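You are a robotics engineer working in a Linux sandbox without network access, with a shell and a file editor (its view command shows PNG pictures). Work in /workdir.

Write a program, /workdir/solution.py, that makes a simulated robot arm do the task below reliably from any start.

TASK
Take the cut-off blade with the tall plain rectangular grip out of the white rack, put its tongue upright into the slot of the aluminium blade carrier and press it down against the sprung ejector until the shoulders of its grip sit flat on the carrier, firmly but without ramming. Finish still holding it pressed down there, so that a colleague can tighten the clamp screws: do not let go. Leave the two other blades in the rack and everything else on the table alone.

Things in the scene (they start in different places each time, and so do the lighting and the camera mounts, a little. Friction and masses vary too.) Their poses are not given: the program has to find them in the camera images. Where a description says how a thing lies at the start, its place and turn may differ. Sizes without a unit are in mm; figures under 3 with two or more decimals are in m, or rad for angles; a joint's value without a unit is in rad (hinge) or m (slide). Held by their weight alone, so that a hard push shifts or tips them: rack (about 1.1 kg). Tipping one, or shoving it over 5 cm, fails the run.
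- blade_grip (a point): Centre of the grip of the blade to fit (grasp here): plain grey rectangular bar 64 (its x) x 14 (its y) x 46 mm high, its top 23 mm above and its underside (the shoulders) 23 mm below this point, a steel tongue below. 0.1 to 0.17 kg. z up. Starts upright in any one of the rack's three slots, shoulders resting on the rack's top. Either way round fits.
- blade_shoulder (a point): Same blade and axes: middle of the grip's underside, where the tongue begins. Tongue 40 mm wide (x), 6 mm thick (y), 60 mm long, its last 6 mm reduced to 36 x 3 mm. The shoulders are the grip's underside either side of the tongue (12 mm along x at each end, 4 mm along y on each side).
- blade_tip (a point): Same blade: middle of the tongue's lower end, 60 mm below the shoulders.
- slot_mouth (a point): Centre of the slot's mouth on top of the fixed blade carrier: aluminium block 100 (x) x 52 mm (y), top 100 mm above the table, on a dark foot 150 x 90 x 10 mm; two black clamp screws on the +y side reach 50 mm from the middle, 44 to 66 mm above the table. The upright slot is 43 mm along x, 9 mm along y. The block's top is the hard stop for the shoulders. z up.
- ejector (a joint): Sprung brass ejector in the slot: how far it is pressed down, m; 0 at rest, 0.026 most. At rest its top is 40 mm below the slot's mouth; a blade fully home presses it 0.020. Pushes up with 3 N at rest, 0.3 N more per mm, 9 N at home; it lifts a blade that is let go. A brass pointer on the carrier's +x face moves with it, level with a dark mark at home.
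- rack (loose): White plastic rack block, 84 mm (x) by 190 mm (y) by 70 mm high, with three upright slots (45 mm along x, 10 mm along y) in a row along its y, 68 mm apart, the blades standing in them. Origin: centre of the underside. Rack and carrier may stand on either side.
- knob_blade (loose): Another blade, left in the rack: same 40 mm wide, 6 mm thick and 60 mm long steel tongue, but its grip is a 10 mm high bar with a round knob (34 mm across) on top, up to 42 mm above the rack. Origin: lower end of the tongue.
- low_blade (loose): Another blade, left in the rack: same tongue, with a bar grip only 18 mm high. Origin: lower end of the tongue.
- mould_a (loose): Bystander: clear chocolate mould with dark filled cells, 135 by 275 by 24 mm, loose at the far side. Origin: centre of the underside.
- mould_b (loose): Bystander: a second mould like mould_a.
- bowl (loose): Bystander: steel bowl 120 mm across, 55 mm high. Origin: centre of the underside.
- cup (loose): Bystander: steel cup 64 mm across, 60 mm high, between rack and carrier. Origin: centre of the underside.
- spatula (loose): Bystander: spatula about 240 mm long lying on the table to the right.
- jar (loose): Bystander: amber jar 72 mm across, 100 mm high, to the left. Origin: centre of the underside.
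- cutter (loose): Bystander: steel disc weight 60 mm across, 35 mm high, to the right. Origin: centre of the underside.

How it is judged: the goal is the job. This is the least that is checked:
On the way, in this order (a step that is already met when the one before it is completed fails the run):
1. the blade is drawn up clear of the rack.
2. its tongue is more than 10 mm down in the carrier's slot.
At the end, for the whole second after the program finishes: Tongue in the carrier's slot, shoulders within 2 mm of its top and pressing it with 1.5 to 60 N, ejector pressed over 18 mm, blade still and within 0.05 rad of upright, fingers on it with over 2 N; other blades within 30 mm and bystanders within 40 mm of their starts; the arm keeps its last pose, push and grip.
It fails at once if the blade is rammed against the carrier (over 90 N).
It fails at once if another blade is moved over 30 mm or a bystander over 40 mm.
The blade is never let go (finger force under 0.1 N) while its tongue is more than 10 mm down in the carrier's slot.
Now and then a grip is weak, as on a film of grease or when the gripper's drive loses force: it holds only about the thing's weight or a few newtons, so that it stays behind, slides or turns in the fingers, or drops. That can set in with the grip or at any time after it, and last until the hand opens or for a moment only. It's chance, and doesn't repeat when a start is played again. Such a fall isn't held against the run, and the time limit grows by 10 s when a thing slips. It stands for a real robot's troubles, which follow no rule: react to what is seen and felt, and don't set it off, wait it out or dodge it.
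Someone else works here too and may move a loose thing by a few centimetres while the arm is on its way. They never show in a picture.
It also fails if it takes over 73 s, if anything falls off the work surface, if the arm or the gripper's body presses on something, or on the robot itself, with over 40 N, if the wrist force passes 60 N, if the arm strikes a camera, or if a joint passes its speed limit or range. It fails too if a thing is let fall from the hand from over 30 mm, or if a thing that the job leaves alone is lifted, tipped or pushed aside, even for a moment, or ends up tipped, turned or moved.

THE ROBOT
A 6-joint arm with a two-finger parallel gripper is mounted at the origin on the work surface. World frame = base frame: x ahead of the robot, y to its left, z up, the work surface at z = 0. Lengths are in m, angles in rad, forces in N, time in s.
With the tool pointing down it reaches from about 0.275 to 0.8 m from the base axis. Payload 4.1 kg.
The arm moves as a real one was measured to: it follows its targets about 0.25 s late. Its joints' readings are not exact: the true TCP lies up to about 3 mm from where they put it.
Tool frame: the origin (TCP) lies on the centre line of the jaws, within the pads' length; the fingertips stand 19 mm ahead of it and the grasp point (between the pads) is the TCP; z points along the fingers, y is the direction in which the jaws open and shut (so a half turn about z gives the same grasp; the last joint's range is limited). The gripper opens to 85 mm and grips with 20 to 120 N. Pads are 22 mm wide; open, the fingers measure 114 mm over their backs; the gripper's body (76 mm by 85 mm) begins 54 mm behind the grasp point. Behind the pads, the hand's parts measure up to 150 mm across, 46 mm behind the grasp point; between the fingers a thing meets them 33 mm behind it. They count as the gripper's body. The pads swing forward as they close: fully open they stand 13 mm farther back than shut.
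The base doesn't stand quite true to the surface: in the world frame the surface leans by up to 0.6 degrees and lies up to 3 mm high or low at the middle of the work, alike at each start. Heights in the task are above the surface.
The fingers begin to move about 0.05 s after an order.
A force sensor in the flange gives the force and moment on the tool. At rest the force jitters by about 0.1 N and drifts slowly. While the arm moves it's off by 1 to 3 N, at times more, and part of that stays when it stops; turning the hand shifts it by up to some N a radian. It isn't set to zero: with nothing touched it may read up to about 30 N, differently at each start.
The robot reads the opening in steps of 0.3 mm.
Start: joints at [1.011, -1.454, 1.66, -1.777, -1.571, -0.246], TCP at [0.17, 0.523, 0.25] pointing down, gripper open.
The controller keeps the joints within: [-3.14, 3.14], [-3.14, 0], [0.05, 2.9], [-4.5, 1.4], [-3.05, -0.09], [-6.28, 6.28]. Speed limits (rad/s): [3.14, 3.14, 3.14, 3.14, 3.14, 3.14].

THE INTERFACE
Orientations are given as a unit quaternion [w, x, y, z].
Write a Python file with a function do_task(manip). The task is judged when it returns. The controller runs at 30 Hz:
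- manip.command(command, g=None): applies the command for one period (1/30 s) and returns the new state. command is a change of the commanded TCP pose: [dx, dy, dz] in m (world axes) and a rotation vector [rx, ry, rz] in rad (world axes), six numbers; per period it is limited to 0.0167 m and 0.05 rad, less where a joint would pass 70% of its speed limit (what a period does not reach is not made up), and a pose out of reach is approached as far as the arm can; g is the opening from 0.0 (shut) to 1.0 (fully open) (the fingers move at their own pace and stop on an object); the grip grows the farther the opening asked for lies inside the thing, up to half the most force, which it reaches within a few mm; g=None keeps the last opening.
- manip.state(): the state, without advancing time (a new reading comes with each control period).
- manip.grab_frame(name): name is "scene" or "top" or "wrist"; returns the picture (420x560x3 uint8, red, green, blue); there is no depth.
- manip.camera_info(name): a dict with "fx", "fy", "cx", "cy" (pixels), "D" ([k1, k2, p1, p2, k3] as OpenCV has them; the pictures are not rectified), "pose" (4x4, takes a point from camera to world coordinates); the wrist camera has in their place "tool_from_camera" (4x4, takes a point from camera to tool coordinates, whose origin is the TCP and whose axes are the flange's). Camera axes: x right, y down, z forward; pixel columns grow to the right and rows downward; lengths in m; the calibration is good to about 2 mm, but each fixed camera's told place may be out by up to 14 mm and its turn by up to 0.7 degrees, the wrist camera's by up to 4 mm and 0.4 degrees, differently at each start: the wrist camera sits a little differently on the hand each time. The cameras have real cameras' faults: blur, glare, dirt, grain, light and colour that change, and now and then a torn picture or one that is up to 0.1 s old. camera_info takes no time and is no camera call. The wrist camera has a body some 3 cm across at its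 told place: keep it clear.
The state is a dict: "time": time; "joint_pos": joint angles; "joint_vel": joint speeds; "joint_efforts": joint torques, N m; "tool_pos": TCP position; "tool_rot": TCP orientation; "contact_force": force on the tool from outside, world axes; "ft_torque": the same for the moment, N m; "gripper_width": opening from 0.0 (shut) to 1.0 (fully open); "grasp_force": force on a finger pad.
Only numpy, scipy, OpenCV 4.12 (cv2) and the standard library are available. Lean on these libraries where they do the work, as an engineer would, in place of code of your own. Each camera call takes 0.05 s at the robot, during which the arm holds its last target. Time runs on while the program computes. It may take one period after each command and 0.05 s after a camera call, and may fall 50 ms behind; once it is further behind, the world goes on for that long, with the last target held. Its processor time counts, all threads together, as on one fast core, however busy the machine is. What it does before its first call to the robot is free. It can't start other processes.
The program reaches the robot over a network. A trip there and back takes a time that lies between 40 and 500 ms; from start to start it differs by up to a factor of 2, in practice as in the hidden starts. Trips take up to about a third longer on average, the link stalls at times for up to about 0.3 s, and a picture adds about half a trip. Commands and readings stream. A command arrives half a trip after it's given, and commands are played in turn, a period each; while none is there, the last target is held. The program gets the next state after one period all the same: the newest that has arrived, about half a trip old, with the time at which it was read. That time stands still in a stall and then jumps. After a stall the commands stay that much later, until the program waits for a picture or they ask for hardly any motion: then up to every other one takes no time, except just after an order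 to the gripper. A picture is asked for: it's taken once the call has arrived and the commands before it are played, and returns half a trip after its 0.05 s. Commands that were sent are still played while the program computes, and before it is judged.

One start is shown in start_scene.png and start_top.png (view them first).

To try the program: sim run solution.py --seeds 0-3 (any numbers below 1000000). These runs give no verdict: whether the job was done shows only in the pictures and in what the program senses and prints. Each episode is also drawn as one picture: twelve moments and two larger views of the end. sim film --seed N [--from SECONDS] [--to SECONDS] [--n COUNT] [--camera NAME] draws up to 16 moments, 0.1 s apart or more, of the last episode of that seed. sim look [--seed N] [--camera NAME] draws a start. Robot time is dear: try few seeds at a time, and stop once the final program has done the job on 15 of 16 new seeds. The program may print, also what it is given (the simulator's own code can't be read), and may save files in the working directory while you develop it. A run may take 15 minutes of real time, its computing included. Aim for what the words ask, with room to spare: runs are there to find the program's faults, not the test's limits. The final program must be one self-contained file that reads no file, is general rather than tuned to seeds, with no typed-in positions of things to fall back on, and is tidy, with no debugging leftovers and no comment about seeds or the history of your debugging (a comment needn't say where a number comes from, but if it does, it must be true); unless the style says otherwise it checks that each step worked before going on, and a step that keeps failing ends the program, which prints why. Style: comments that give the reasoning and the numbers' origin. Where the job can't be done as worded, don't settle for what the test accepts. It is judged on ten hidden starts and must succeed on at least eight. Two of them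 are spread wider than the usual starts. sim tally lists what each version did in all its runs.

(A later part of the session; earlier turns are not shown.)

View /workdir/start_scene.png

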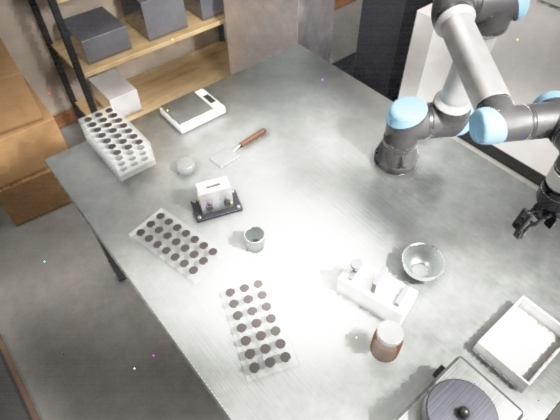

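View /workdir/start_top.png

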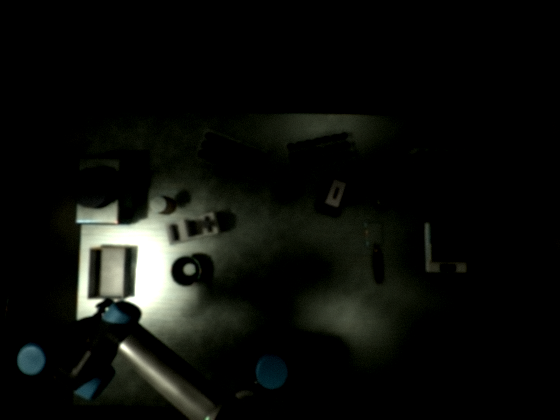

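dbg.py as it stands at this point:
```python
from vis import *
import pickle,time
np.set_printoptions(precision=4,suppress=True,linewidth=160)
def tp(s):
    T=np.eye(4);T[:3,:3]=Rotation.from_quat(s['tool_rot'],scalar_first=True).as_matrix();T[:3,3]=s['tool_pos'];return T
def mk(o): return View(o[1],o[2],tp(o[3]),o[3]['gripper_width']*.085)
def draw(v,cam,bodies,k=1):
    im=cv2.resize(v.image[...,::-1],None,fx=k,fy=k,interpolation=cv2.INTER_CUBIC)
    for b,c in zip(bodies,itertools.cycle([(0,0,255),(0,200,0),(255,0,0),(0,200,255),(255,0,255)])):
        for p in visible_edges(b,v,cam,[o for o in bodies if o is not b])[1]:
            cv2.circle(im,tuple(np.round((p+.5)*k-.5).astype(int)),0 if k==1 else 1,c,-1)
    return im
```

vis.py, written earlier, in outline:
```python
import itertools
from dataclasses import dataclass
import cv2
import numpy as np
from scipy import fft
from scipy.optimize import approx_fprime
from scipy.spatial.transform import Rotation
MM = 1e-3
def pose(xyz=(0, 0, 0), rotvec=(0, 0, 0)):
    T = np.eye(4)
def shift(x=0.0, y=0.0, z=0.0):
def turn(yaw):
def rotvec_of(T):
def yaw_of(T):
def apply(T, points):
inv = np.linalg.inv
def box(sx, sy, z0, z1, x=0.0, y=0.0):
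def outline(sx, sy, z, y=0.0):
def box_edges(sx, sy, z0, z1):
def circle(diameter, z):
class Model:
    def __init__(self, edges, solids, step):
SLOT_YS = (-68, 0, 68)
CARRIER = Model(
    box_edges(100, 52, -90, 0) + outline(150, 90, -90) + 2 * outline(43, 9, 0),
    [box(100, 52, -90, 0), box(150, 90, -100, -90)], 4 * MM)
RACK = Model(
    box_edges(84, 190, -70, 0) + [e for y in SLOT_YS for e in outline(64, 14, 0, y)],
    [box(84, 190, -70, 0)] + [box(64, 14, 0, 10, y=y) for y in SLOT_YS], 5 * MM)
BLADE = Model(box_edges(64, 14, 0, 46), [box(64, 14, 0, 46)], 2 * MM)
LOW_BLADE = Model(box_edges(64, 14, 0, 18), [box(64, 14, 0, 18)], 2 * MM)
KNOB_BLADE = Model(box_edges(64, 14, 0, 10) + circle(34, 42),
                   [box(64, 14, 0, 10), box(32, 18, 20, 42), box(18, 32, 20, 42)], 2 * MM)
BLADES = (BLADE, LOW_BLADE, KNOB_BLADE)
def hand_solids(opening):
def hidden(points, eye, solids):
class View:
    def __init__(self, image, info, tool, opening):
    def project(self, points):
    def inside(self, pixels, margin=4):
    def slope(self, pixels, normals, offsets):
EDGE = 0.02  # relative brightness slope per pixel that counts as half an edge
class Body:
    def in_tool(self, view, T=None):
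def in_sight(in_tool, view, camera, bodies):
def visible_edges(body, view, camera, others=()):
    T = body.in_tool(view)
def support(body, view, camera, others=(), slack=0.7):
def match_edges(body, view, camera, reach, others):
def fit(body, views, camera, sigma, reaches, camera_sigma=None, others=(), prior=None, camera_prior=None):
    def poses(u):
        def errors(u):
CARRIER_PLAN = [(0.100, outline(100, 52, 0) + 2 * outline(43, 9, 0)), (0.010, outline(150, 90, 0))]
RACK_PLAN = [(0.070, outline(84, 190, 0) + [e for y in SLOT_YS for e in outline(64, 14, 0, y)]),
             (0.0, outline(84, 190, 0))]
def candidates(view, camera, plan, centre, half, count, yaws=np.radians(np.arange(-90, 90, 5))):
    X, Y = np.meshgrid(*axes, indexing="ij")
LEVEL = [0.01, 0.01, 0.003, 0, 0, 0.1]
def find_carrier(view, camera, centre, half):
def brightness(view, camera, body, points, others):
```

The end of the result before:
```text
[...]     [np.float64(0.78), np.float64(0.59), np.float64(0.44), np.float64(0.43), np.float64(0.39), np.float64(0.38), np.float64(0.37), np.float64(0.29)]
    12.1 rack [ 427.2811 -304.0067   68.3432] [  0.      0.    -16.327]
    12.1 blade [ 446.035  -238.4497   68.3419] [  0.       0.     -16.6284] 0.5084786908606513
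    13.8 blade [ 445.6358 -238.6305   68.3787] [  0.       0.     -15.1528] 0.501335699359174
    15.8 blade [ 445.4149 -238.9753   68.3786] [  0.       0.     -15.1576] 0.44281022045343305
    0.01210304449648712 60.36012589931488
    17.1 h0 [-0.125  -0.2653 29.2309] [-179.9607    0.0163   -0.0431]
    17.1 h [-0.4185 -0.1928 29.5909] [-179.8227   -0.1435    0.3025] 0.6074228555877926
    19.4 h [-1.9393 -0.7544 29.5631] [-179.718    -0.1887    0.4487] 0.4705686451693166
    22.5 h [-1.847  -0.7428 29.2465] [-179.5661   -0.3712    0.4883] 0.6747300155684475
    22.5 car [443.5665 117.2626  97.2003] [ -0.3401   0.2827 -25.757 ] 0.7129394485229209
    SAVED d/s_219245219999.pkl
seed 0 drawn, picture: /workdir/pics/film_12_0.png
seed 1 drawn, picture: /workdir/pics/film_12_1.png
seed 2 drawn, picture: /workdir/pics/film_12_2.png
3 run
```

```bash
cd /workdir; cat > t2.py <<'E'
from dbg import *
import sys
rows=[]
for s in range(3):
    r=pickle.load(open(f'd/b{s}.pkl','rb'))
    ims=[v[1][:380,100:460,::-1] for v in r['views'] if v[0] in('car','rack','pre','at','grip','lift','hover')]
    rows+= [np.hstack(ims[:4]),np.hstack(ims[4:8])]
    L=r['log']; print(s)
    n=len(L); f0=None
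    for st,T in L[-(24 if s!=1 else 130)::(1 if s!=1 else 4)]: print(round(st['time'],2),round(T[2,3]*1e3,2),st['tool_pos']*1e3,st['contact_force'].round(1),st['ft_torque'].round(2))
cv2.imwrite('m1.png',np.vstack(rows[:4]));cv2.imwrite('m2.png',np.vstack(rows[4:]))
E
python3 t2.py
```

View /workdir/m1.png

View /workdir/m2.png

```text
0
28.15 177.1 [506.8811 285.8825 180.6883] [ 10.2   3.1 -14.6] [-0.02 -0.34 -0.09]
28.18 176.44 [506.8735 285.8874 180.5645] [  9.8   3.1 -14.2] [-0.02 -0.33 -0.1 ]
28.19 175.77 [506.8773 285.8885 180.4839] [  9.7   2.9 -14.1] [-0.02 -0.34 -0.1 ]
28.24 175.1 [506.8755 285.888  180.2327] [  9.7   2.9 -14.6] [-0.02 -0.33 -0.09]
28.28 174.44 [506.8734 285.8944 180.0259] [  9.5   3.1 -14. ] [-0.02 -0.33 -0.09]
28.31 173.77 [506.8756 285.888  179.8966] [  9.8   3.  -14.2] [-0.02 -0.33 -0.1 ]
28.34 173.1 [506.8805 285.8823 179.7397] [ 10.1   3.2 -13.9] [-0.02 -0.35 -0.1 ]
28.37 172.44 [506.8758 285.888  179.6104] [ 10.    3.  -13.8] [-0.02 -0.35 -0.1 ]
28.41 171.77 [506.8768 285.8883 179.4037] [ 10.2   2.8 -13.9] [-0.03 -0.34 -0.1 ]
28.42 171.1 [506.8764 285.8882 179.3606] [  9.8   3.1 -13.7] [-0.02 -0.36 -0.09]
28.42 170.44 [506.8764 285.8882 179.3606] [  9.8   3.1 -13.7] [-0.02 -0.36 -0.09]
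28.42 169.77 [506.8764 285.8882 179.3606] [  9.8   3.1 -13.7] [-0.02 -0.36 -0.09]
28.42 169.1 [506.8764 285.8882 179.3606] [  9.8   3.1 -13.7] [-0.02 -0.36 -0.09]
28.42 168.44 [506.8764 285.8882 179.3606] [  9.8   3.1 -13.7] [-0.02 -0.36 -0.09]
28.42 167.77 [506.8764 285.8882 179.3606] [  9.8   3.1 -13.7] [-0.02 -0.36 -0.09]
28.42 167.1 [506.8764 285.8882 179.3606] [  9.8   3.1 -13.7] [-0.02 -0.36 -0.09]
28.67 166.44 [507.2635 286.0276 177.693 ] [8.  2.8 0.8] [-0.14  0.22 -0.1 ]
28.7 165.77 [507.4118 286.0878 177.5319] [5.9 2.3 7.9] [-0.28  0.74 -0.11]
28.73 165.1 [507.5334 286.1513 177.407 ] [ 3.6  2.  13.2] [-0.44  1.33 -0.11]
28.76 165.1 [507.6092 286.1905 177.2878] [ 2.1  1.6 17.9] [-0.55  1.75 -0.11]
28.81 165.1 [507.7314 286.2683 177.0884] [-0.7  1.  24.8] [-0.75  2.46 -0.12]
28.84 165.1 [507.8134 286.3133 176.9572] [-2.7  0.5 29.2] [-0.88  2.95 -0.12]
28.88 165.1 [507.8888 286.3635 176.8038] [-4.9 -0.4 34.6] [-1.04  3.46 -0.12]
28.91 165.1 [507.9778 286.4207 176.6567] [-6.5 -0.9 40.4] [-1.2   3.99 -0.13]
1
31.48 131.16 [ 607.469  -234.4006  132.5773] [-6.8 -7.3  4.2] [ 0.    0.5  -0.15]
31.62 130.89 [ 607.4693 -234.3917  132.2984] [-7.3 -7.1  4.2] [ 0.01  0.51 -0.15]
31.73 130.62 [ 607.4807 -234.4082  132.0856] [-7.5 -7.2  4.4] [ 0.01  0.48 -0.15]
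31.88 130.36 [ 607.4795 -234.3983  131.7842] [-7.6 -7.   4.4] [ 0.01  0.5  -0.15]
32.02 130.09 [ 607.4839 -234.4012  131.5014] [-7.2 -6.7  4.3] [ 0.02  0.5  -0.14]
32.14 129.82 [ 607.5519 -234.4217  131.3762] [-7.2 -6.7  6.1] [ 0.1   0.5  -0.16]
32.27 129.56 [ 607.6247 -234.4488  131.3282] [-7.8 -6.7  8.2] [ 0.16  0.54 -0.14]
32.38 129.29 [ 607.6891 -234.4778  131.2778] [-8.  -6.2  9.8] [ 0.21  0.6  -0.15]
32.55 129.02 [ 607.775  -234.5281  131.2037] [-9.5 -5.8 13.3] [ 0.34  0.84 -0.14]
32.68 128.76 [ 607.7892 -234.5427  131.1687] [-11.1  -5.   16.2] [ 0.56  1.27 -0.14]
32.81 128.56 [ 607.8012 -234.5523  131.1278] [-12.4  -4.2  19.1] [ 0.74  1.65 -0.15]
32.95 128.56 [ 607.8135 -234.5657  131.0809] [-14.4  -3.6  22.4] [ 0.96  2.09 -0.14]
33.08 128.56 [ 607.8168 -234.5788  131.0588] [-15.4  -3.2  24.1] [ 1.1   2.37 -0.14]
33.21 128.56 [ 607.825  -234.575   131.0484] [-15.6  -2.9  24.8] [ 1.15  2.47 -0.14]
33.35 128.56 [ 607.8284 -234.5808  131.0588] [-16.   -3.   24.9] [ 1.17  2.51 -0.15]
33.48 128.56 [ 607.8276 -234.584   131.0557] [-15.9  -3.3  25. ] [ 1.18  2.52 -0.14]
33.62 128.56 [ 607.8234 -234.5812  131.0502] [-16.   -3.   25.2] [ 1.18  2.52 -0.14]
33.75 128.56 [ 607.8256 -234.5827  131.0438] [-16.1  -2.9  24.9] [ 1.19  2.53 -0.14]
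33.88 128.56 [ 607.8192 -234.5785  131.0447] [-16.1  -3.1  25.2] [ 1.19  2.53 -0.14]
34.0 128.56 [ 607.8218 -234.5802  131.0459] [-15.9  -3.   25.2] [ 1.18  2.53 -0.15]
34.15 128.56 [ 607.8232 -234.5902  131.0514] [-16.   -2.9  24.9] [ 1.18  2.53 -0.15]
34.27 128.56 [ 607.8276 -234.5803  131.0514] [-16.   -2.8  25.3] [ 1.18  2.53 -0.15]
34.42 128.56 [ 607.8234 -234.5776  131.0459] [-16.1  -2.9  25.1] [ 1.18  2.53 -0.14]
34.55 128.56 [ 607.8276 -234.5803  131.0514] [-16.1  -3.   25.1] [ 1.17  2.53 -0.15]
34.68 128.56 [ 607.8276 -234.5803  131.0514] [-16.   -3.   25.1] [ 1.19  2.52 -0.15]
34.81 128.56 [ 607.8276 -234.5803  131.0514] [-15.7  -2.8  25.1] [ 1.19  2.53 -0.15]
34.95 128.56 [ 607.8273 -234.5801  131.0438] [-15.9  -3.3  25.2] [ 1.18  2.53 -0.15]
35.08 128.56 [ 607.8276 -234.5803  131.0514] [-16.   -3.   25.1] [ 1.19  2.53 -0.14]
35.22 128.56 [ 607.8234 -234.5776  131.0459] [-16.   -3.1  25.1] [ 1.18  2.53 -0.14]
35.35 128.56 [ 607.8273 -234.5801  131.0438] [-15.8  -3.   25.1] [ 1.18  2.52 -0.15]
35.48 128.56 [ 607.8276 -234.5803  131.0514] [-16.   -2.9  25.2] [ 1.19  2.53 -0.14]
35.62 128.56 [ 607.8251 -234.5787  131.0502] [-16.   -2.8  25.3] [ 1.18  2.53 -0.15]
35.73 128.56 [ 607.8251 -234.5787  131.0502] [-15.9  -3.   25.1] [ 1.19  2.52 -0.14]
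2
26.57 177.45 [445.1738 116.463  179.5617] [ -3.2  -4.6 -12.8] [ 0.18 -0.12 -0.01]
26.61 177.28 [445.1713 116.4662 179.3973] [ -3.3  -4.3 -12.6] [ 0.18 -0.13 -0.01]
26.65 177.11 [445.1699 116.4632 179.2012] [ -3.6  -4.6 -12.4] [ 0.18 -0.12 -0.01]
26.68 176.95 [445.1697 116.4663 179.0953] [ -3.4  -4.5 -12.4] [ 0.18 -0.13 -0.01]
26.72 176.78 [445.1719 116.4715 178.9228] [ -3.6  -4.7 -12.4] [ 0.18 -0.11 -0.02]
26.74 176.61 [445.168  116.4663 178.8113] [ -3.4  -4.9 -12.3] [ 0.18 -0.13 -0.01]
26.76 176.45 [445.1706 116.4685 178.7395] [ -3.3  -4.7 -12.4] [ 0.18 -0.12 -0.  ]
26.81 175.78 [445.1723 116.4631 178.5245] [ -3.9  -4.6 -11.7] [ 0.18 -0.12 -0.01]
26.84 175.11 [445.1735 116.4631 178.3763] [ -3.5  -4.6 -11.8] [ 0.17 -0.11 -0.01]
26.88 174.45 [445.176 116.466 178.225] [ -3.9  -4.4 -10.9] [ 0.18 -0.05 -0.01]
26.91 173.78 [445.202  116.4703 178.1194] [-4.  -4.2 -9.5] [ 0.19  0.01 -0.01]
26.93 173.11 [445.2177 116.4696 178.0682] [-4.4 -4.1 -9.1] [ 0.18  0.05 -0.02]
26.96 172.45 [445.2595 116.4733 177.9761] [-4.7 -4.  -8.1] [ 0.2   0.12 -0.02]
27.02 171.78 [445.3306 116.4788 177.8345] [-5.1 -3.9 -6. ] [ 0.22  0.26 -0.03]
27.05 171.11 [445.3746 116.4801 177.7498] [-5.2 -3.8 -4.3] [ 0.24  0.34 -0.02]
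27.07 170.45 [445.4064 116.4925 177.6954] [-5.6 -3.6 -3.1] [ 0.26  0.44 -0.03]
27.11 169.78 [445.4561 116.4989 177.6153] [-6.3 -3.5 -1. ] [ 0.29  0.62 -0.03]
27.14 169.11 [445.5164 116.5162 177.4988] [-6.  -2.9  0.1] [ 0.41  0.51 -0.01]
27.18 168.45 [445.6712 116.5307 177.3299] [-7.3 -2.6  6.6] [ 0.39  0.86 -0.03]
27.22 167.78 [445.8047 116.5474 177.2004] [-8.5 -1.9 11.6] [ 0.5   1.3  -0.04]
27.23 167.78 [445.8742 116.5644 177.1343] [-9.6 -2.3 14.8] [ 0.56  1.56 -0.04]
27.26 167.78 [445.9653 116.5889 177.0113] [-11.5  -1.3  19.8] [ 0.64  1.98 -0.05]
27.31 167.78 [446.218  116.6405 176.759 ] [-13.3  -0.8  29.6] [ 0.72  2.44 -0.06]
27.35 167.78 [446.4743 116.6867 176.6045] [-16.7   0.2  38.9] [ 0.94  3.38 -0.08]
```

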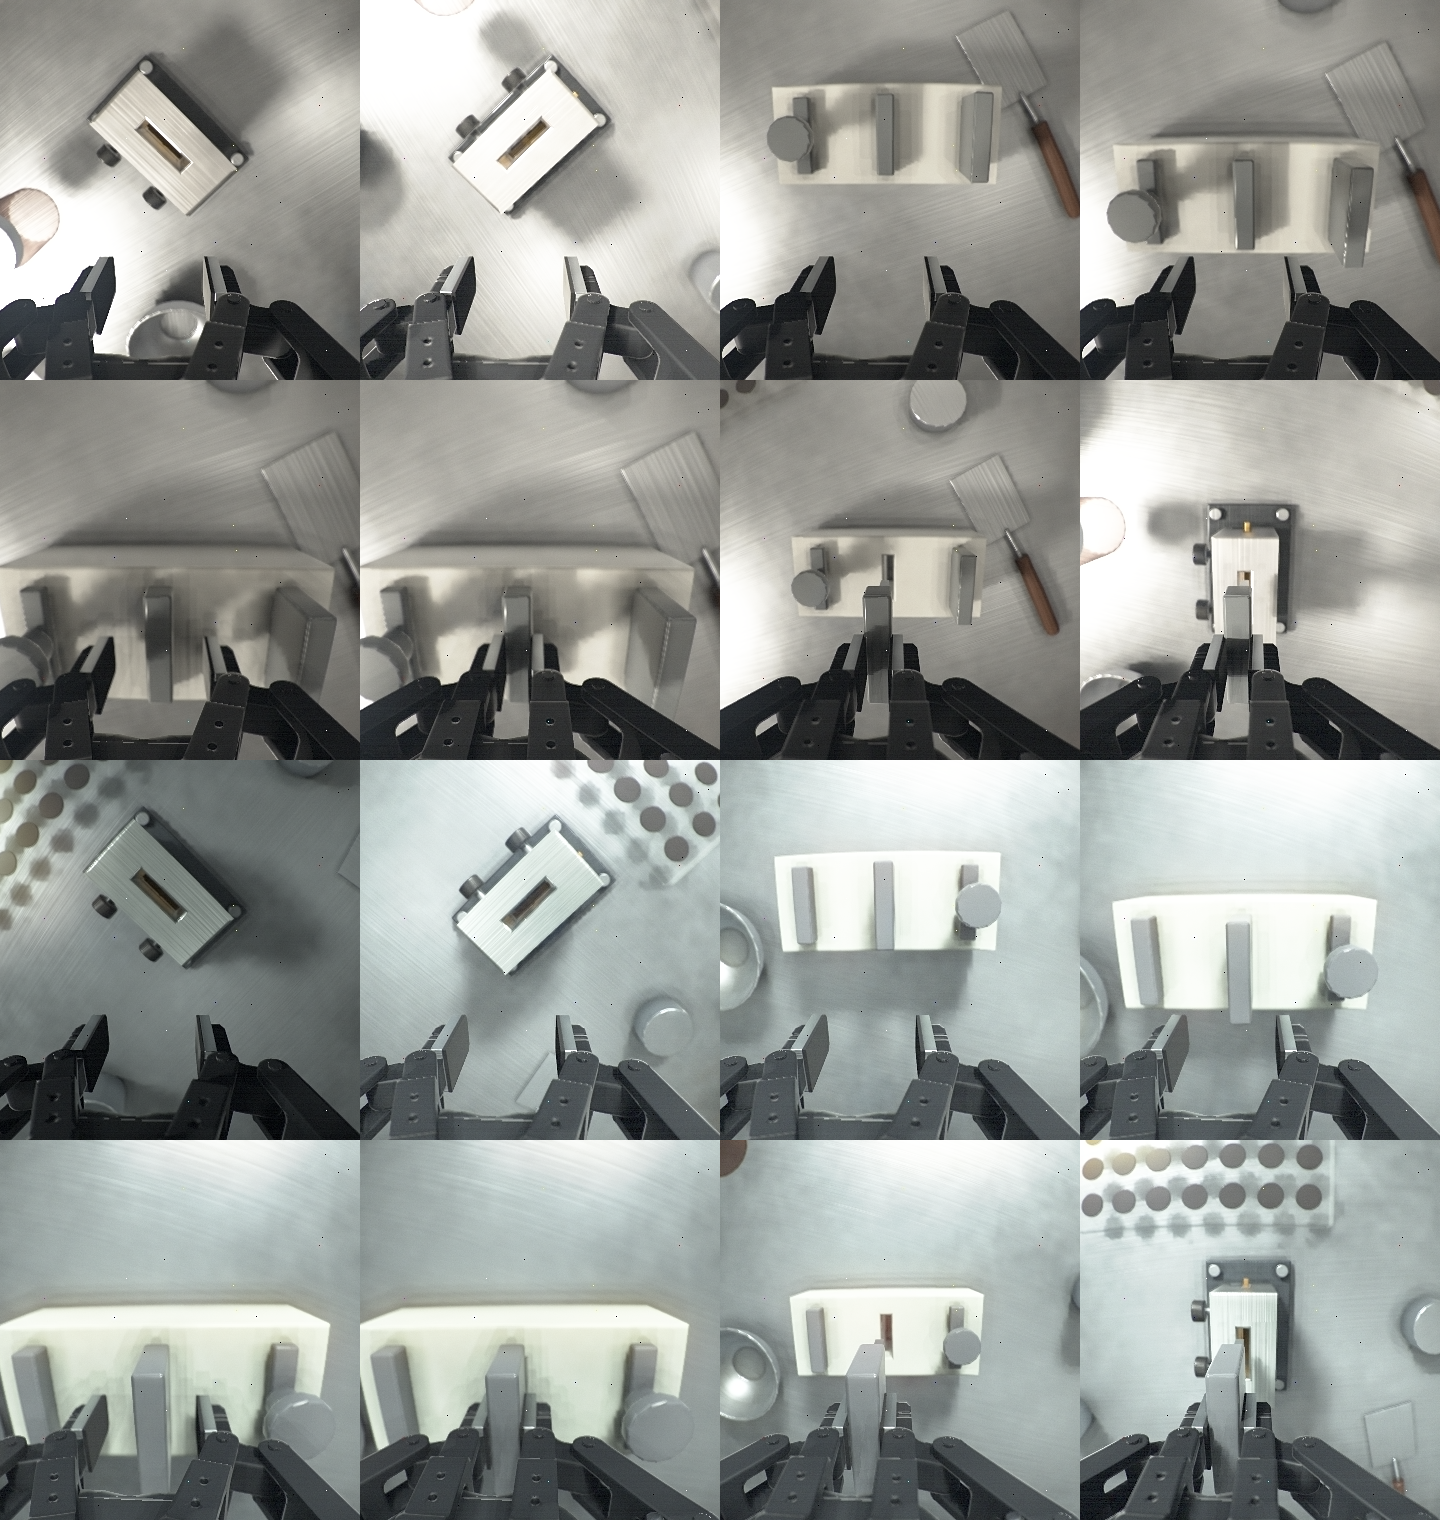

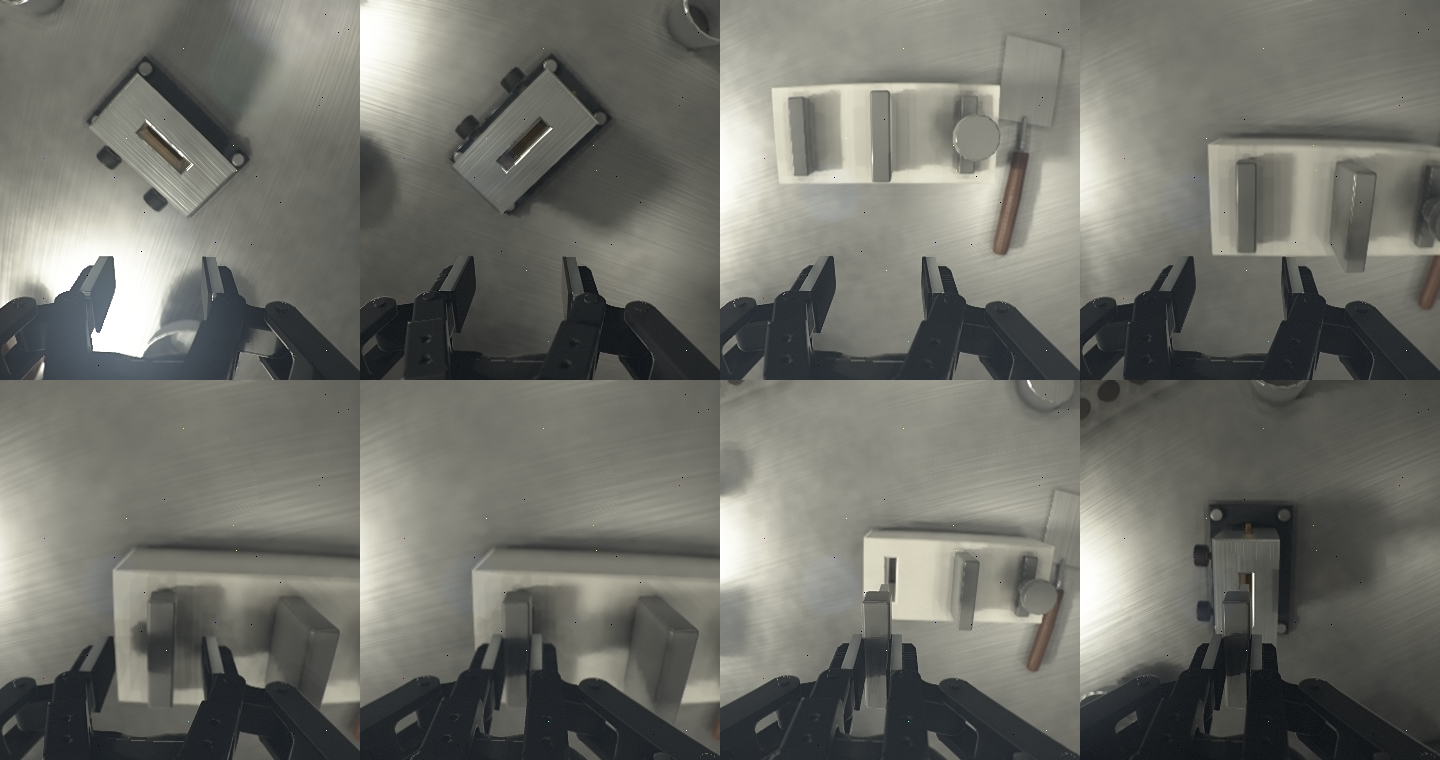

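```bash
cd /workdir; cat > t3.py <<'E'
from dbg import *
rows=[]
for s in range(3):
    r=pickle.load(open(f'd/b{s}.pkl','rb')); V=r['views']
    z=lambda im,x,y:cv2.resize(im[y:y+130,x:x+110,::-1],None,fx=4,fy=4,interpolation=cv2.INTER_CUBIC)
    rows.append(np.hstack([z(V[2][1],210,80),z(V[7][1],205,160),z(V[8][1],205,130),z(V[3][1],[370,230,230][s],80)]))
cv2.imwrite('m1.png',np.vstack(rows))
E
python3 t3.py; sim film --seed 2 --from 24 --to 27.4 --n 6 --camera wrist
```

View /workdir/m1.png

View /workdir/pics/film_12_1.png

```text
picture: /workdir/pics/part_0_2.png
```

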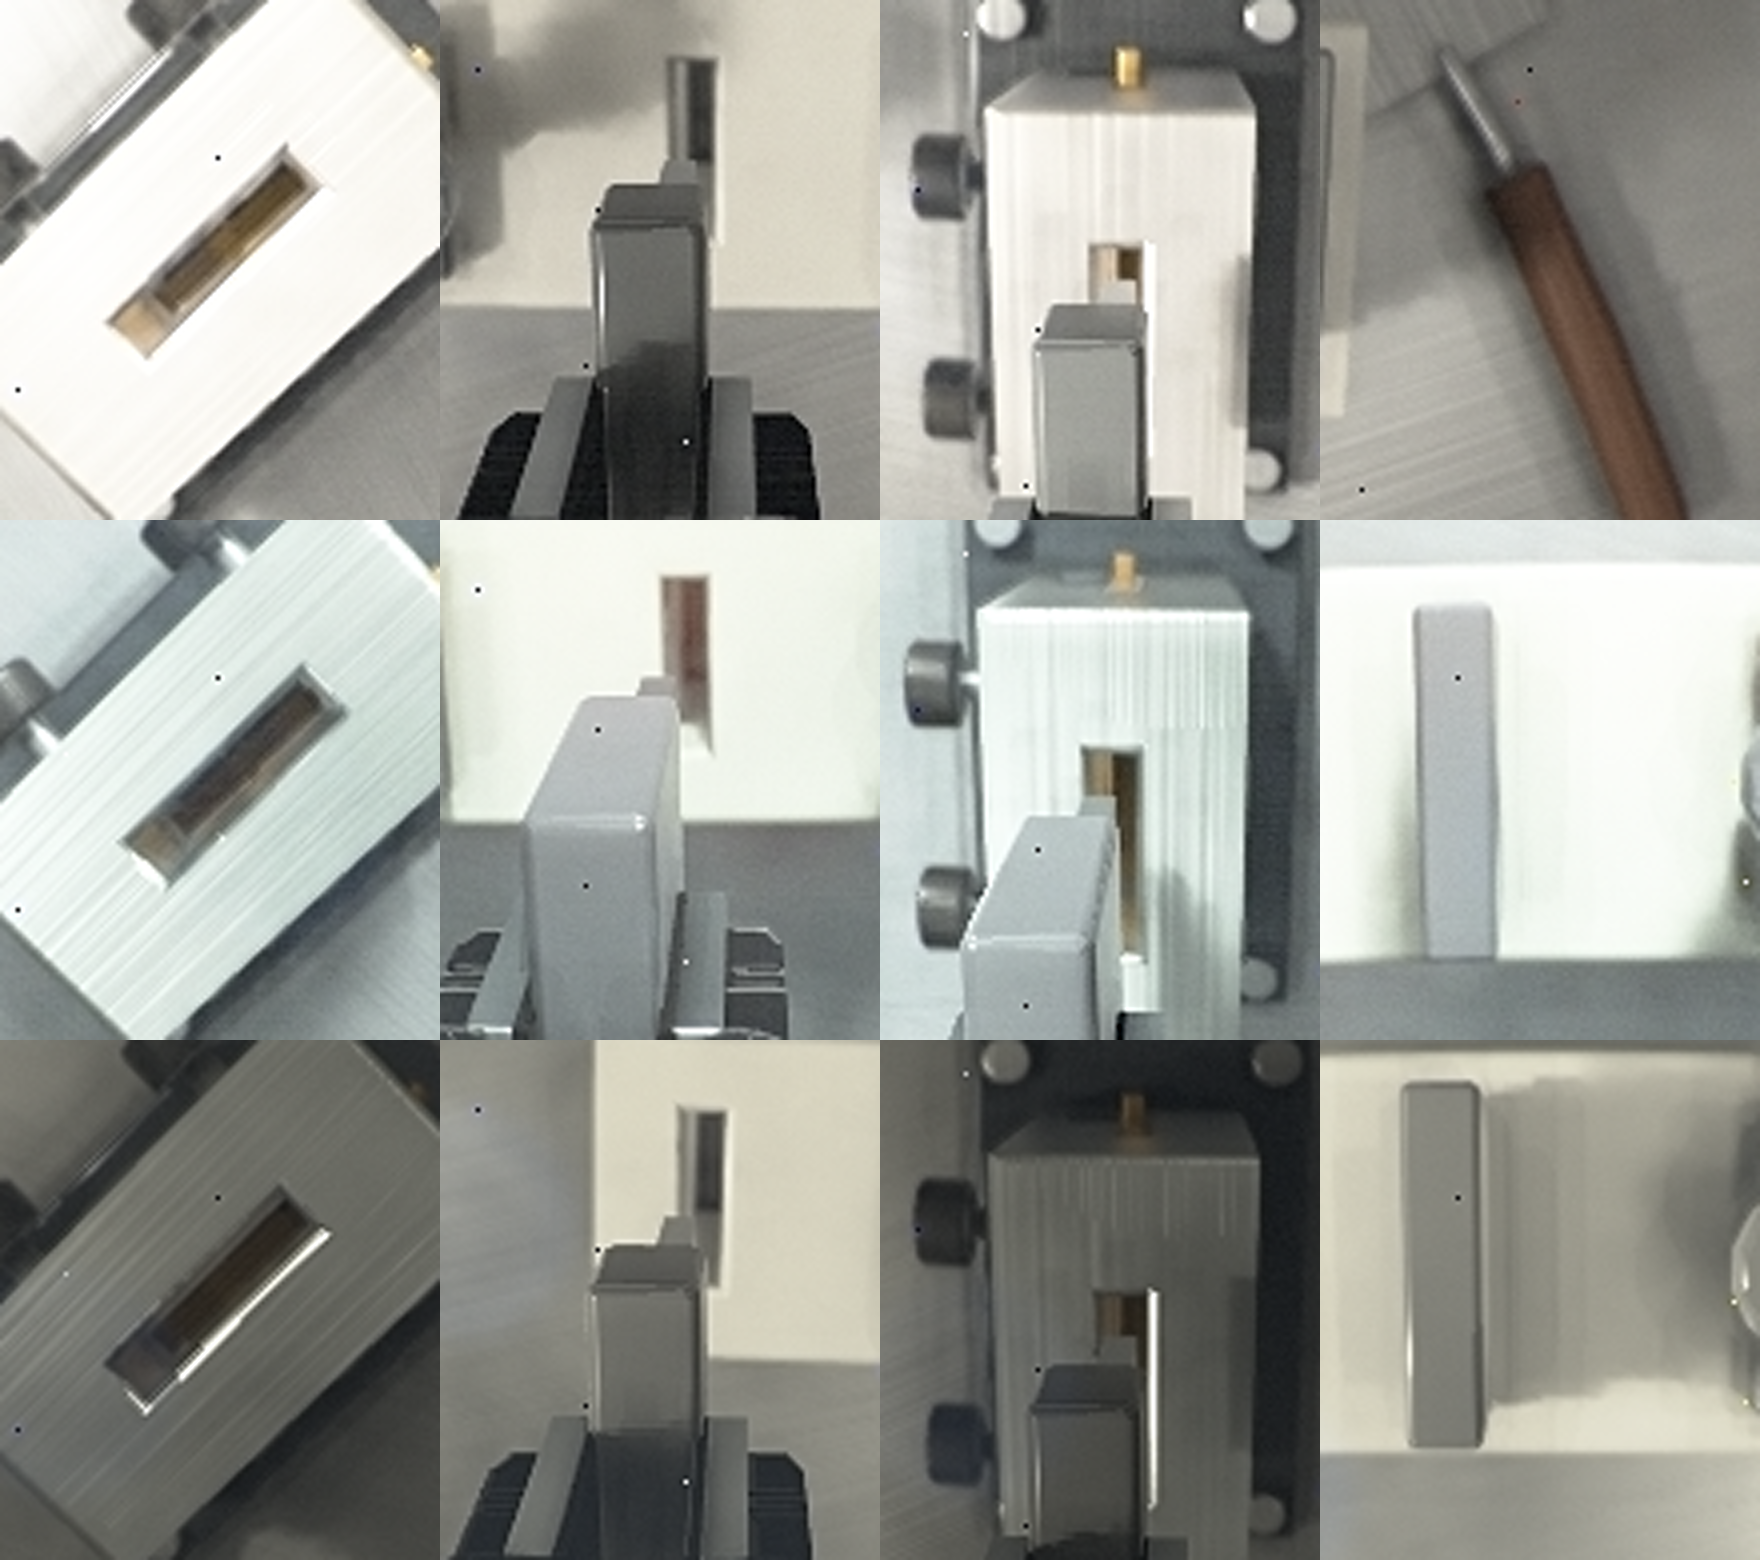

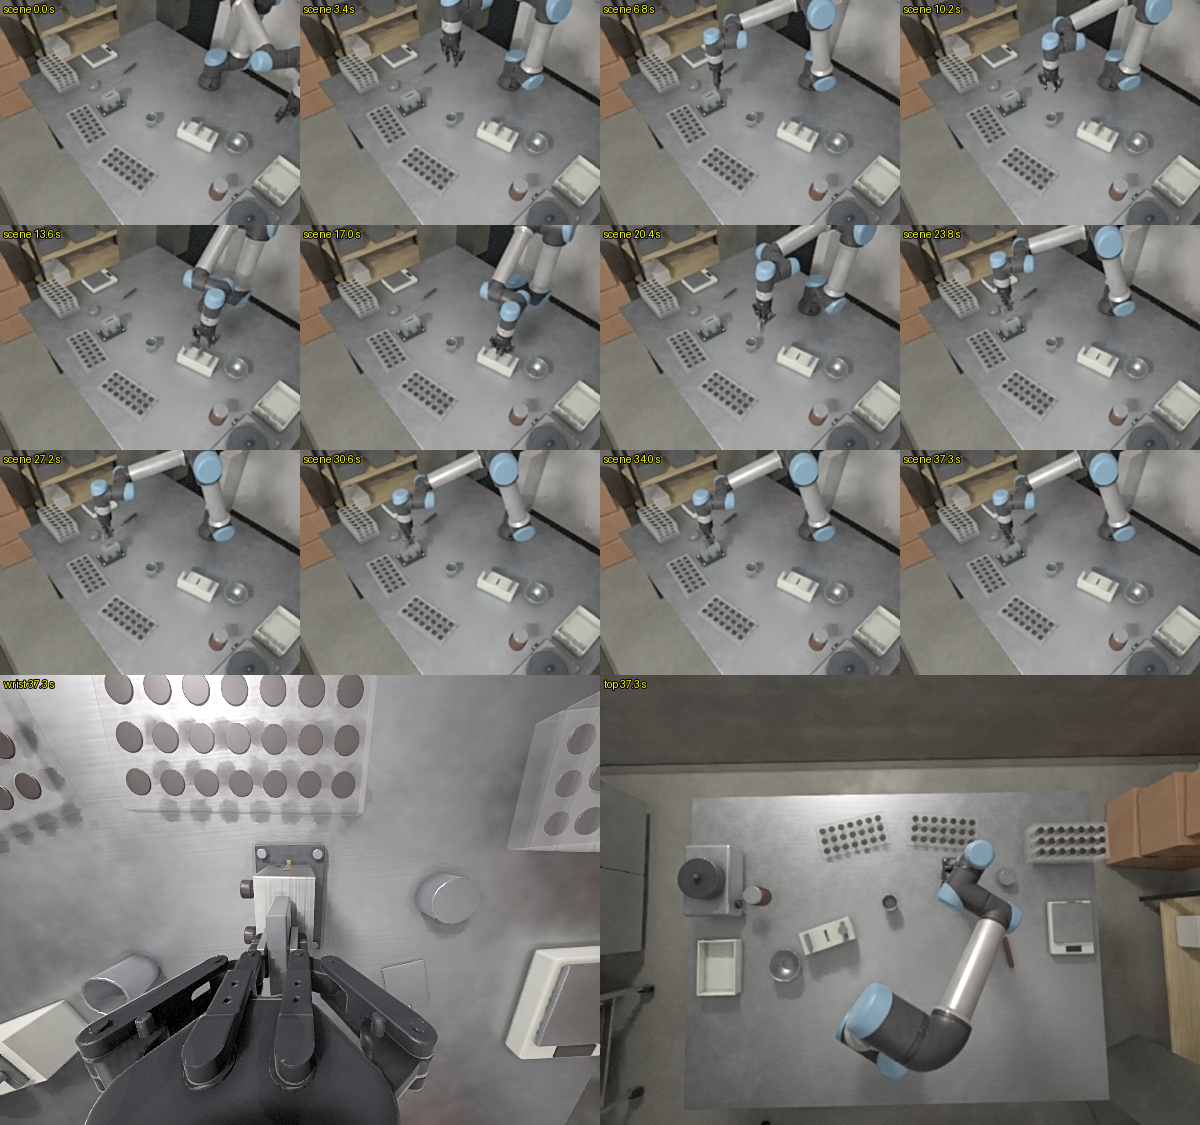

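```bash
cd /workdir; cat > t4.py <<'E'
from dbg import *
import vis
def load(s,p='b'):
    r=pickle.load(open(f'd/{p}{s}.pkl','rb')); return r,[mk(v) for v in r['views']]
def car(sl=1.5,top=0,foot=0): return Model(box_edges(100-top, 52-top, -90, 0) + outline(150-foot, 90-foot, -90) + 2 * outline(43+2*sl, 9+2*sl, 0),[box(100-top, 52-top, -90, 0), box(150-foot, 90-foot, -100, -90)], 4 * MM)
ims=[]
for s in range(3):
    r,V=load(s); cam0=r['views'][0][2]['tool_from_camera']
    c0=find_carrier(V[0],cam0,(.55,0),(.27,.48))[0][1]
    for sl in (0,1,1.5,2):
        c=Body(car(sl),c0.T)
        c,cam=fit(c,V[:3],cam0,[.01,.01,.003,.007,.007,.1],(8,8,5,4,3,2,2),[.0025]*3+[.005]*3)
        d=inv(cam0)@cam; print(s,sl,c.T[:3,3]*1e3,np.degrees(rotvec_of(c.T)),np.array([support(c,v,cam) for v in V[:3]]),d[:3,3]*1e3,np.degrees(rotvec_of(d)))
        if sl==1.5: cc,ccam=c,cam
    c,cam=cc,ccam
    h=Body(LOW_BLADE if s!=1 else BLADE,shift(0,0,.029)@pose(rotvec=(np.pi,0,0)),True)
    h.model=Model(box_edges(63.4,13.4,0.3,(18 if s!=1 else 46)-.3)+box_edges(40,6,-54,0),[box(63.4,13.4,0.3,(18 if s!=1 else 46)-.3),box(40,6,-54,0)],.001)
    for k in (6,7,8):
        h,_=fit(h,[V[k]],cam,[.002,.002,.002,.005,.02,.01],(6,4,2,2)); print('  h',h.T[:3,3]*1e3,np.degrees(rotvec_of(h.T@pose(rotvec=(np.pi,0,0)))),support(h,V[k],cam))
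    c2,_=fit(c,[V[8]],cam,[.002,.002,.001,0,0,.01],(4,2,2),others=[h]); print('  c',c2.T[:3,3]*1e3)
    print('  tip in slot frame', apply(inv(c2.T)@r['log'][-1][1]@h.T,np.array([[0,0,-.054]]))*1e3)
    ims.append(np.hstack([draw(V[k],cam,b,3)[y:y+600,540:1080] for k,b,y in((1,[c],100),(2,[c],100),(8,[c2,h],330))]))
cv2.imwrite('m1.png',np.vstack(ims))
E
python3 t4.py
```

View /workdir/m1.png

```text
0 0 [507.003  286.2804  98.5714] [-0.0886  0.2817 13.2947] [0.5478 0.7747 0.7404] [-1.05   -2.9464 -2.0995] [ 0.0486  0.3236 -0.5785]
0 1 [506.6767 286.7023  98.0086] [-0.2611  0.1544 13.2832] [0.4728 0.865  0.687 ] [-1.2273 -3.3389 -2.6287] [-0.0435  0.2872 -0.5778]
0 1.5 [506.9822 286.6395  97.668 ] [-0.1775  0.2535 13.2612] [0.4695 0.8123 0.6197] [-1.664  -3.2363 -2.8447] [-0.0316  0.336  -0.532 ]
0 2 [507.6689 286.3431  97.7324] [ 0.1071  0.4934 13.2828] [0.466  0.8002 0.6136] [-1.5594 -3.1375 -2.7676] [ 0.0361  0.3452 -0.5453]
  h [ 1.0801 -0.1944 29.2177] [ 0.0814  1.5578 -0.0207] 0.6364554515137444
  h [ 1.6238  0.3916 27.2964] [0.0752 1.8266 0.209 ] 0.7137351448224827
  h [ 1.5451  0.1664 26.8825] [0.1228 1.5283 0.1694] 0.833409456129043
  c [506.5373 286.7681  97.9483]
  tip in slot frame [[  3.2437  -0.9511 -13.6953]]
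1 0 [ 608.4487 -236.7242  100.7231] [-0.078   0.0305 -5.6883] [0.7235 0.6544 0.61  ] [ 2.0511 -1.5616 -1.9862] [ 0.238   0.193  -0.0429]
1 1 [ 608.3979 -236.069   101.3658] [-0.4345  0.0193 -5.5948] [0.6991 0.7733 0.8038] [ 2.1931 -2.1129 -1.6884] [ 0.1718  0.1754 -0.0785]
1 1.5 [ 608.4625 -236.1535  101.1555] [-0.3768  0.0352 -5.5632] [0.702  0.8012 0.8439] [ 2.2935 -1.9675 -1.7966] [ 0.1902  0.1548 -0.0823]
1 2 [ 608.6195 -236.3767  100.7951] [-0.2563  0.0946 -5.6124] [0.6979 0.7047 0.8076] [ 2.3652 -1.7152 -1.981 ] [ 0.2217  0.1406 -0.0881]
  h [ 1.3897  0.1062 28.4739] [-0.2914  0.6571  0.0091] 0.5744743113143337
  h [ 1.3625  0.0457 28.1878] [-0.3437  0.4943  0.1277] 0.6657451687176422
  h [ 1.5461 -0.0142 28.0577] [-0.2914  0.4545  0.1975] 0.7594082124002666
  c [ 608.4759 -235.6734  101.4527]
  tip in slot frame [[  0.6433   1.4924 -54.9428]]
2 0 [443.7145 116.7069  97.079 ] [ -0.3425   0.2875 -25.6648] [0.7359 0.8417 0.7465] [-2.0993 -3.9141 -2.9665] [-0.0231  0.1934 -0.6057]
2 1 [443.1159 117.1471  97.1337] [ -0.6714   0.1966 -25.5583] [0.7696 0.9085 0.8237] [-1.217  -3.9207 -2.9286] [-0.1159  0.0587 -0.6305]
2 1.5 [443.1331 116.8648  96.595 ] [ -0.4132   0.0848 -25.567 ] [0.7056 0.74   0.7999] [-1.2508 -3.1566 -3.0856] [ 0.0409  0.0932 -0.7327]
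2 2 [443.3731 116.3755  96.1714] [ -0.3347   0.0182 -25.6835] [0.6788 0.6813 0.6519] [-1.6404 -3.7723 -3.5822] [-0.0278  0.1613 -0.5675]
  h [-0.6693  0.411  29.1905] [ 0.0724 -0.0129  0.0923] 0.5444907721746945
  h [-2.4315 -0.2368 30.0494] [ 0.0901  0.323  -0.0165] 0.7632165921419946
  h [-2.3544  0.08   29.8701] [ 0.2244  0.6162 -0.0631] 0.8127636156659149
  c [442.4643 117.183   96.9018]
  tip in slot frame [[  1.0326   0.7724 -12.9832]]
```

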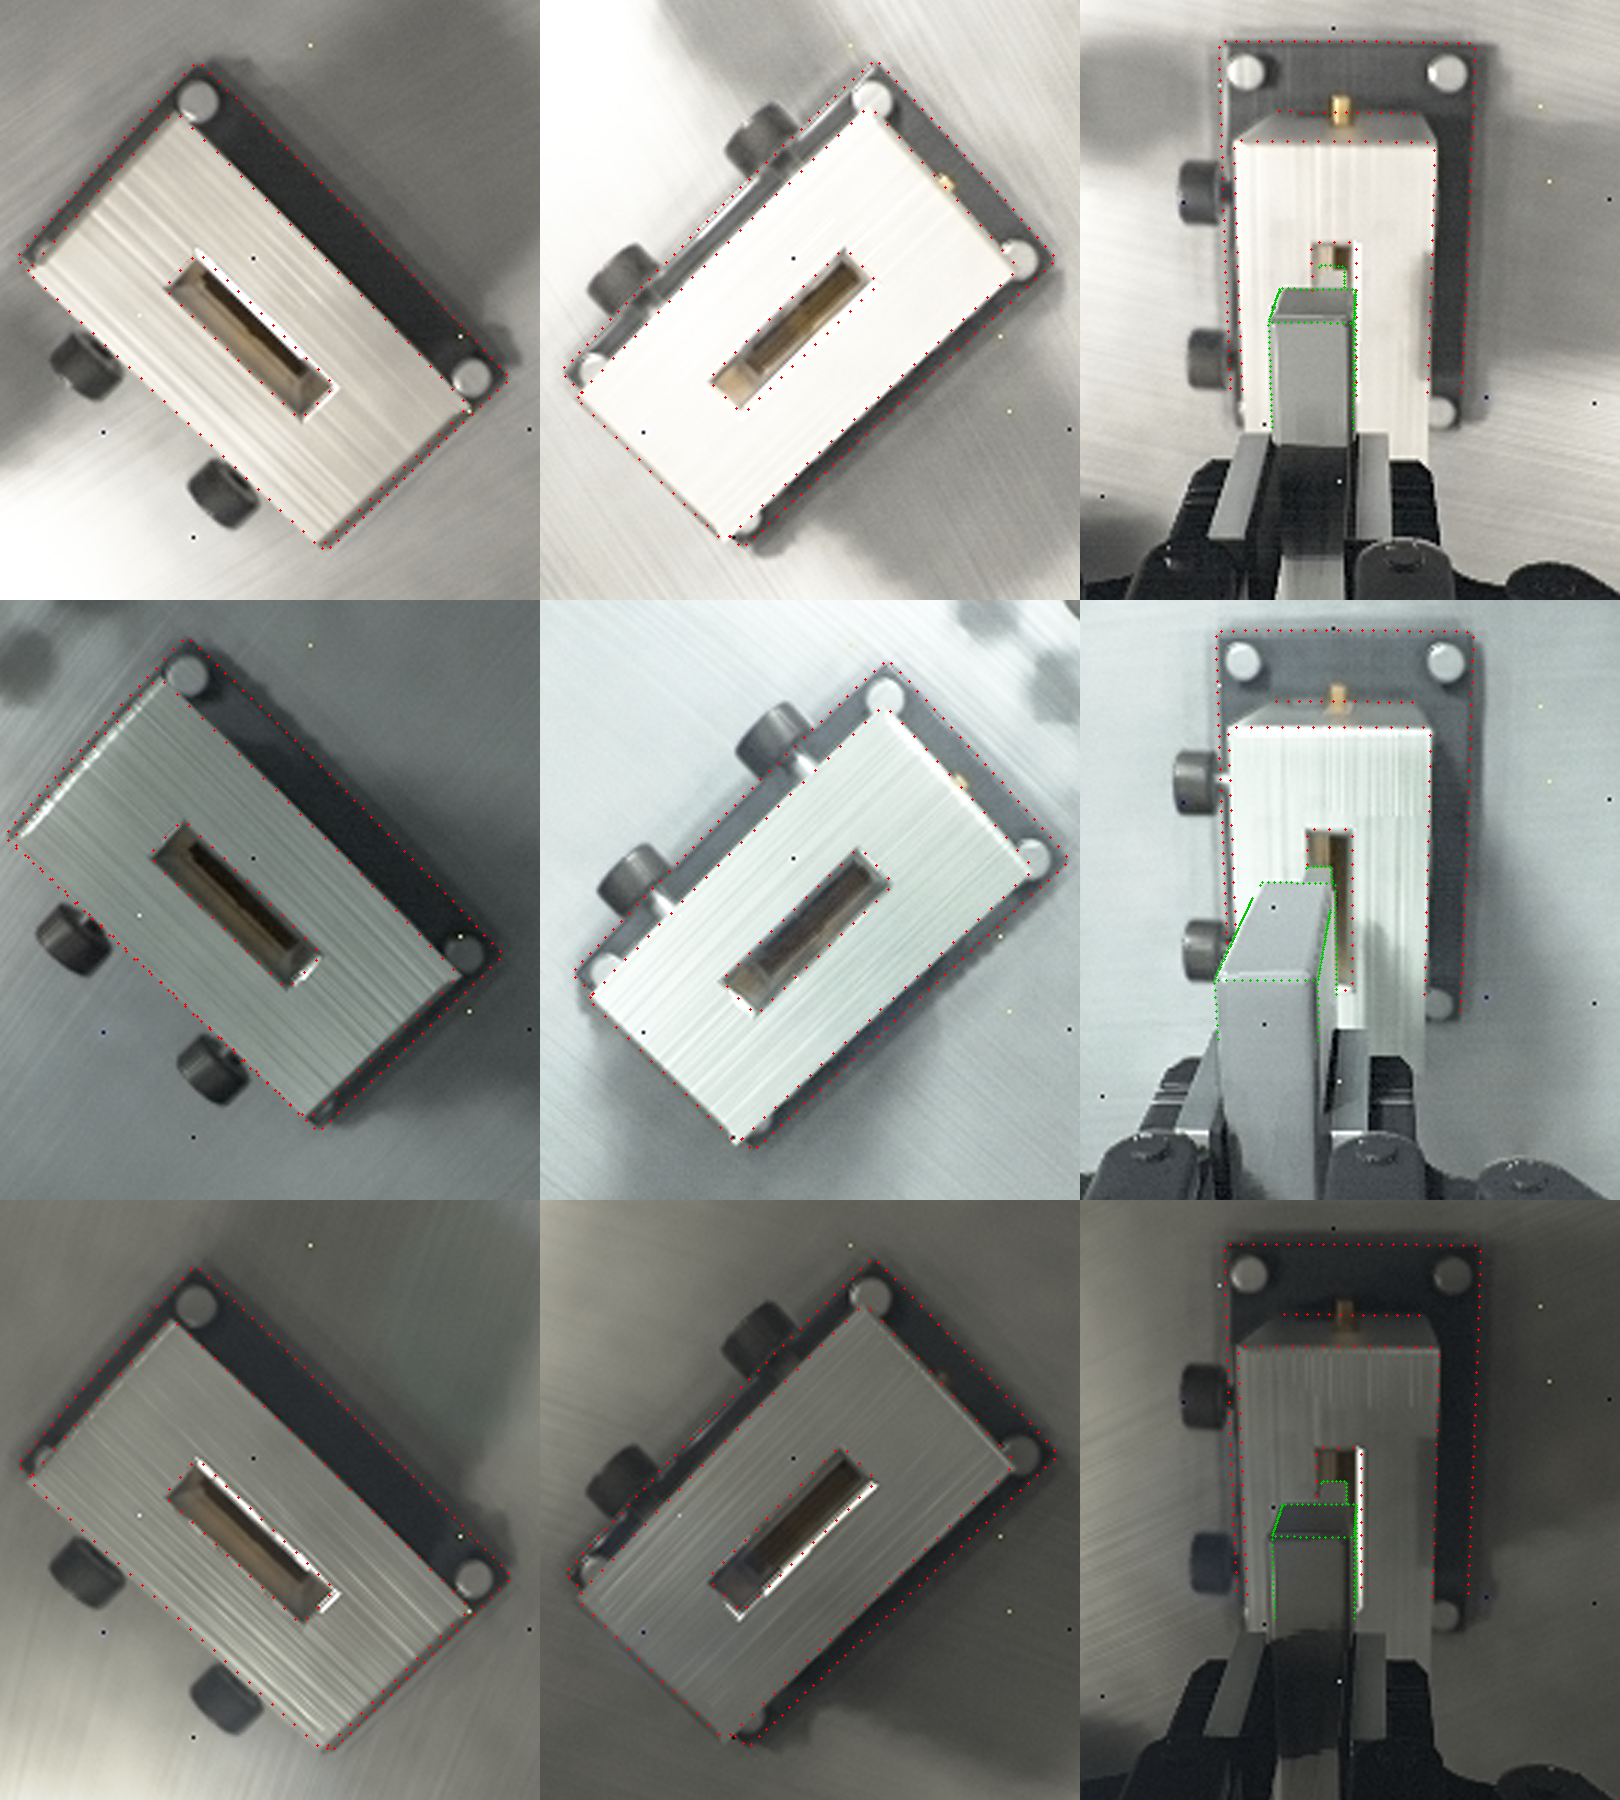

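```bash
cd /workdir; cat > t5.py <<'E'
from dbg import *
import glob
def tear(im):
    g=cv2.cvtColor(im,cv2.COLOR_RGB2GRAY).astype(np.float32); g=cv2.blur(g,(3,1))
    c=np.array([np.abs(g[1:,30:-30]-g[:-1,30+d:g.shape[1]-30+d]).mean(1) for d in range(-29,30)])
    r=c[29]/np.minimum(c[:28].min(0),c[31:].min(0)); k=np.argsort(-r)[:2]
    return [(int(i),round(float(r[i]),2),int(c[:,i].argmin()-29)) for i in k]
out=[]
for f in sorted(glob.glob('d/[ab]*.pkl')):
    o=pickle.load(open(f,'rb')); o=o['views'] if isinstance(o,dict) else o[2:]
    for i,v in enumerate(o): out.append((tear(v[1]),f,i))
out.sort(key=lambda a:-a[0][0][1])
for o in out[:12]: print(o)
print(len(out))
r=pickle.load(open('d/b1.pkl','rb'))['views']; cv2.imwrite('m1.png',cv2.resize(r[8][1][...,::-1],None,fx=2,fy=2))
E
python3 t5.py
```

View /workdir/m1.png

```text
([(200, 1.55, 4), (195, 1.53, 4)], 'd/a0.pkl', 0)
([(74, 1.4, 2), (76, 1.37, 2)], 'd/b0.pkl', 7)
([(238, 1.34, 2), (239, 1.28, 2)], 'd/b0.pkl', 3)
([(140, 1.32, -2), (141, 1.28, -2)], 'd/a2.pkl', 2)
([(9, 1.28, -2), (14, 1.2, -1)], 'd/a5.pkl', 0)
([(45, 1.24, -2), (52, 1.22, -2)], 'd/b1.pkl', 6)
([(172, 1.22, 1), (173, 1.13, 1)], 'd/a3.pkl', 0)
([(53, 1.18, -2), (61, 1.18, -2)], 'd/b1.pkl', 5)
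([(7, 1.18, 2), (98, 1.14, 2)], 'd/b2.pkl', 4)
([(49, 1.17, 2), (45, 1.15, 2)], 'd/b0.pkl', 5)
([(90, 1.17, 1), (395, 1.16, -1)], 'd/b2.pkl', 8)
([(77, 1.16, 1), (84, 1.08, 1)], 'd/b2.pkl', 7)
52
```

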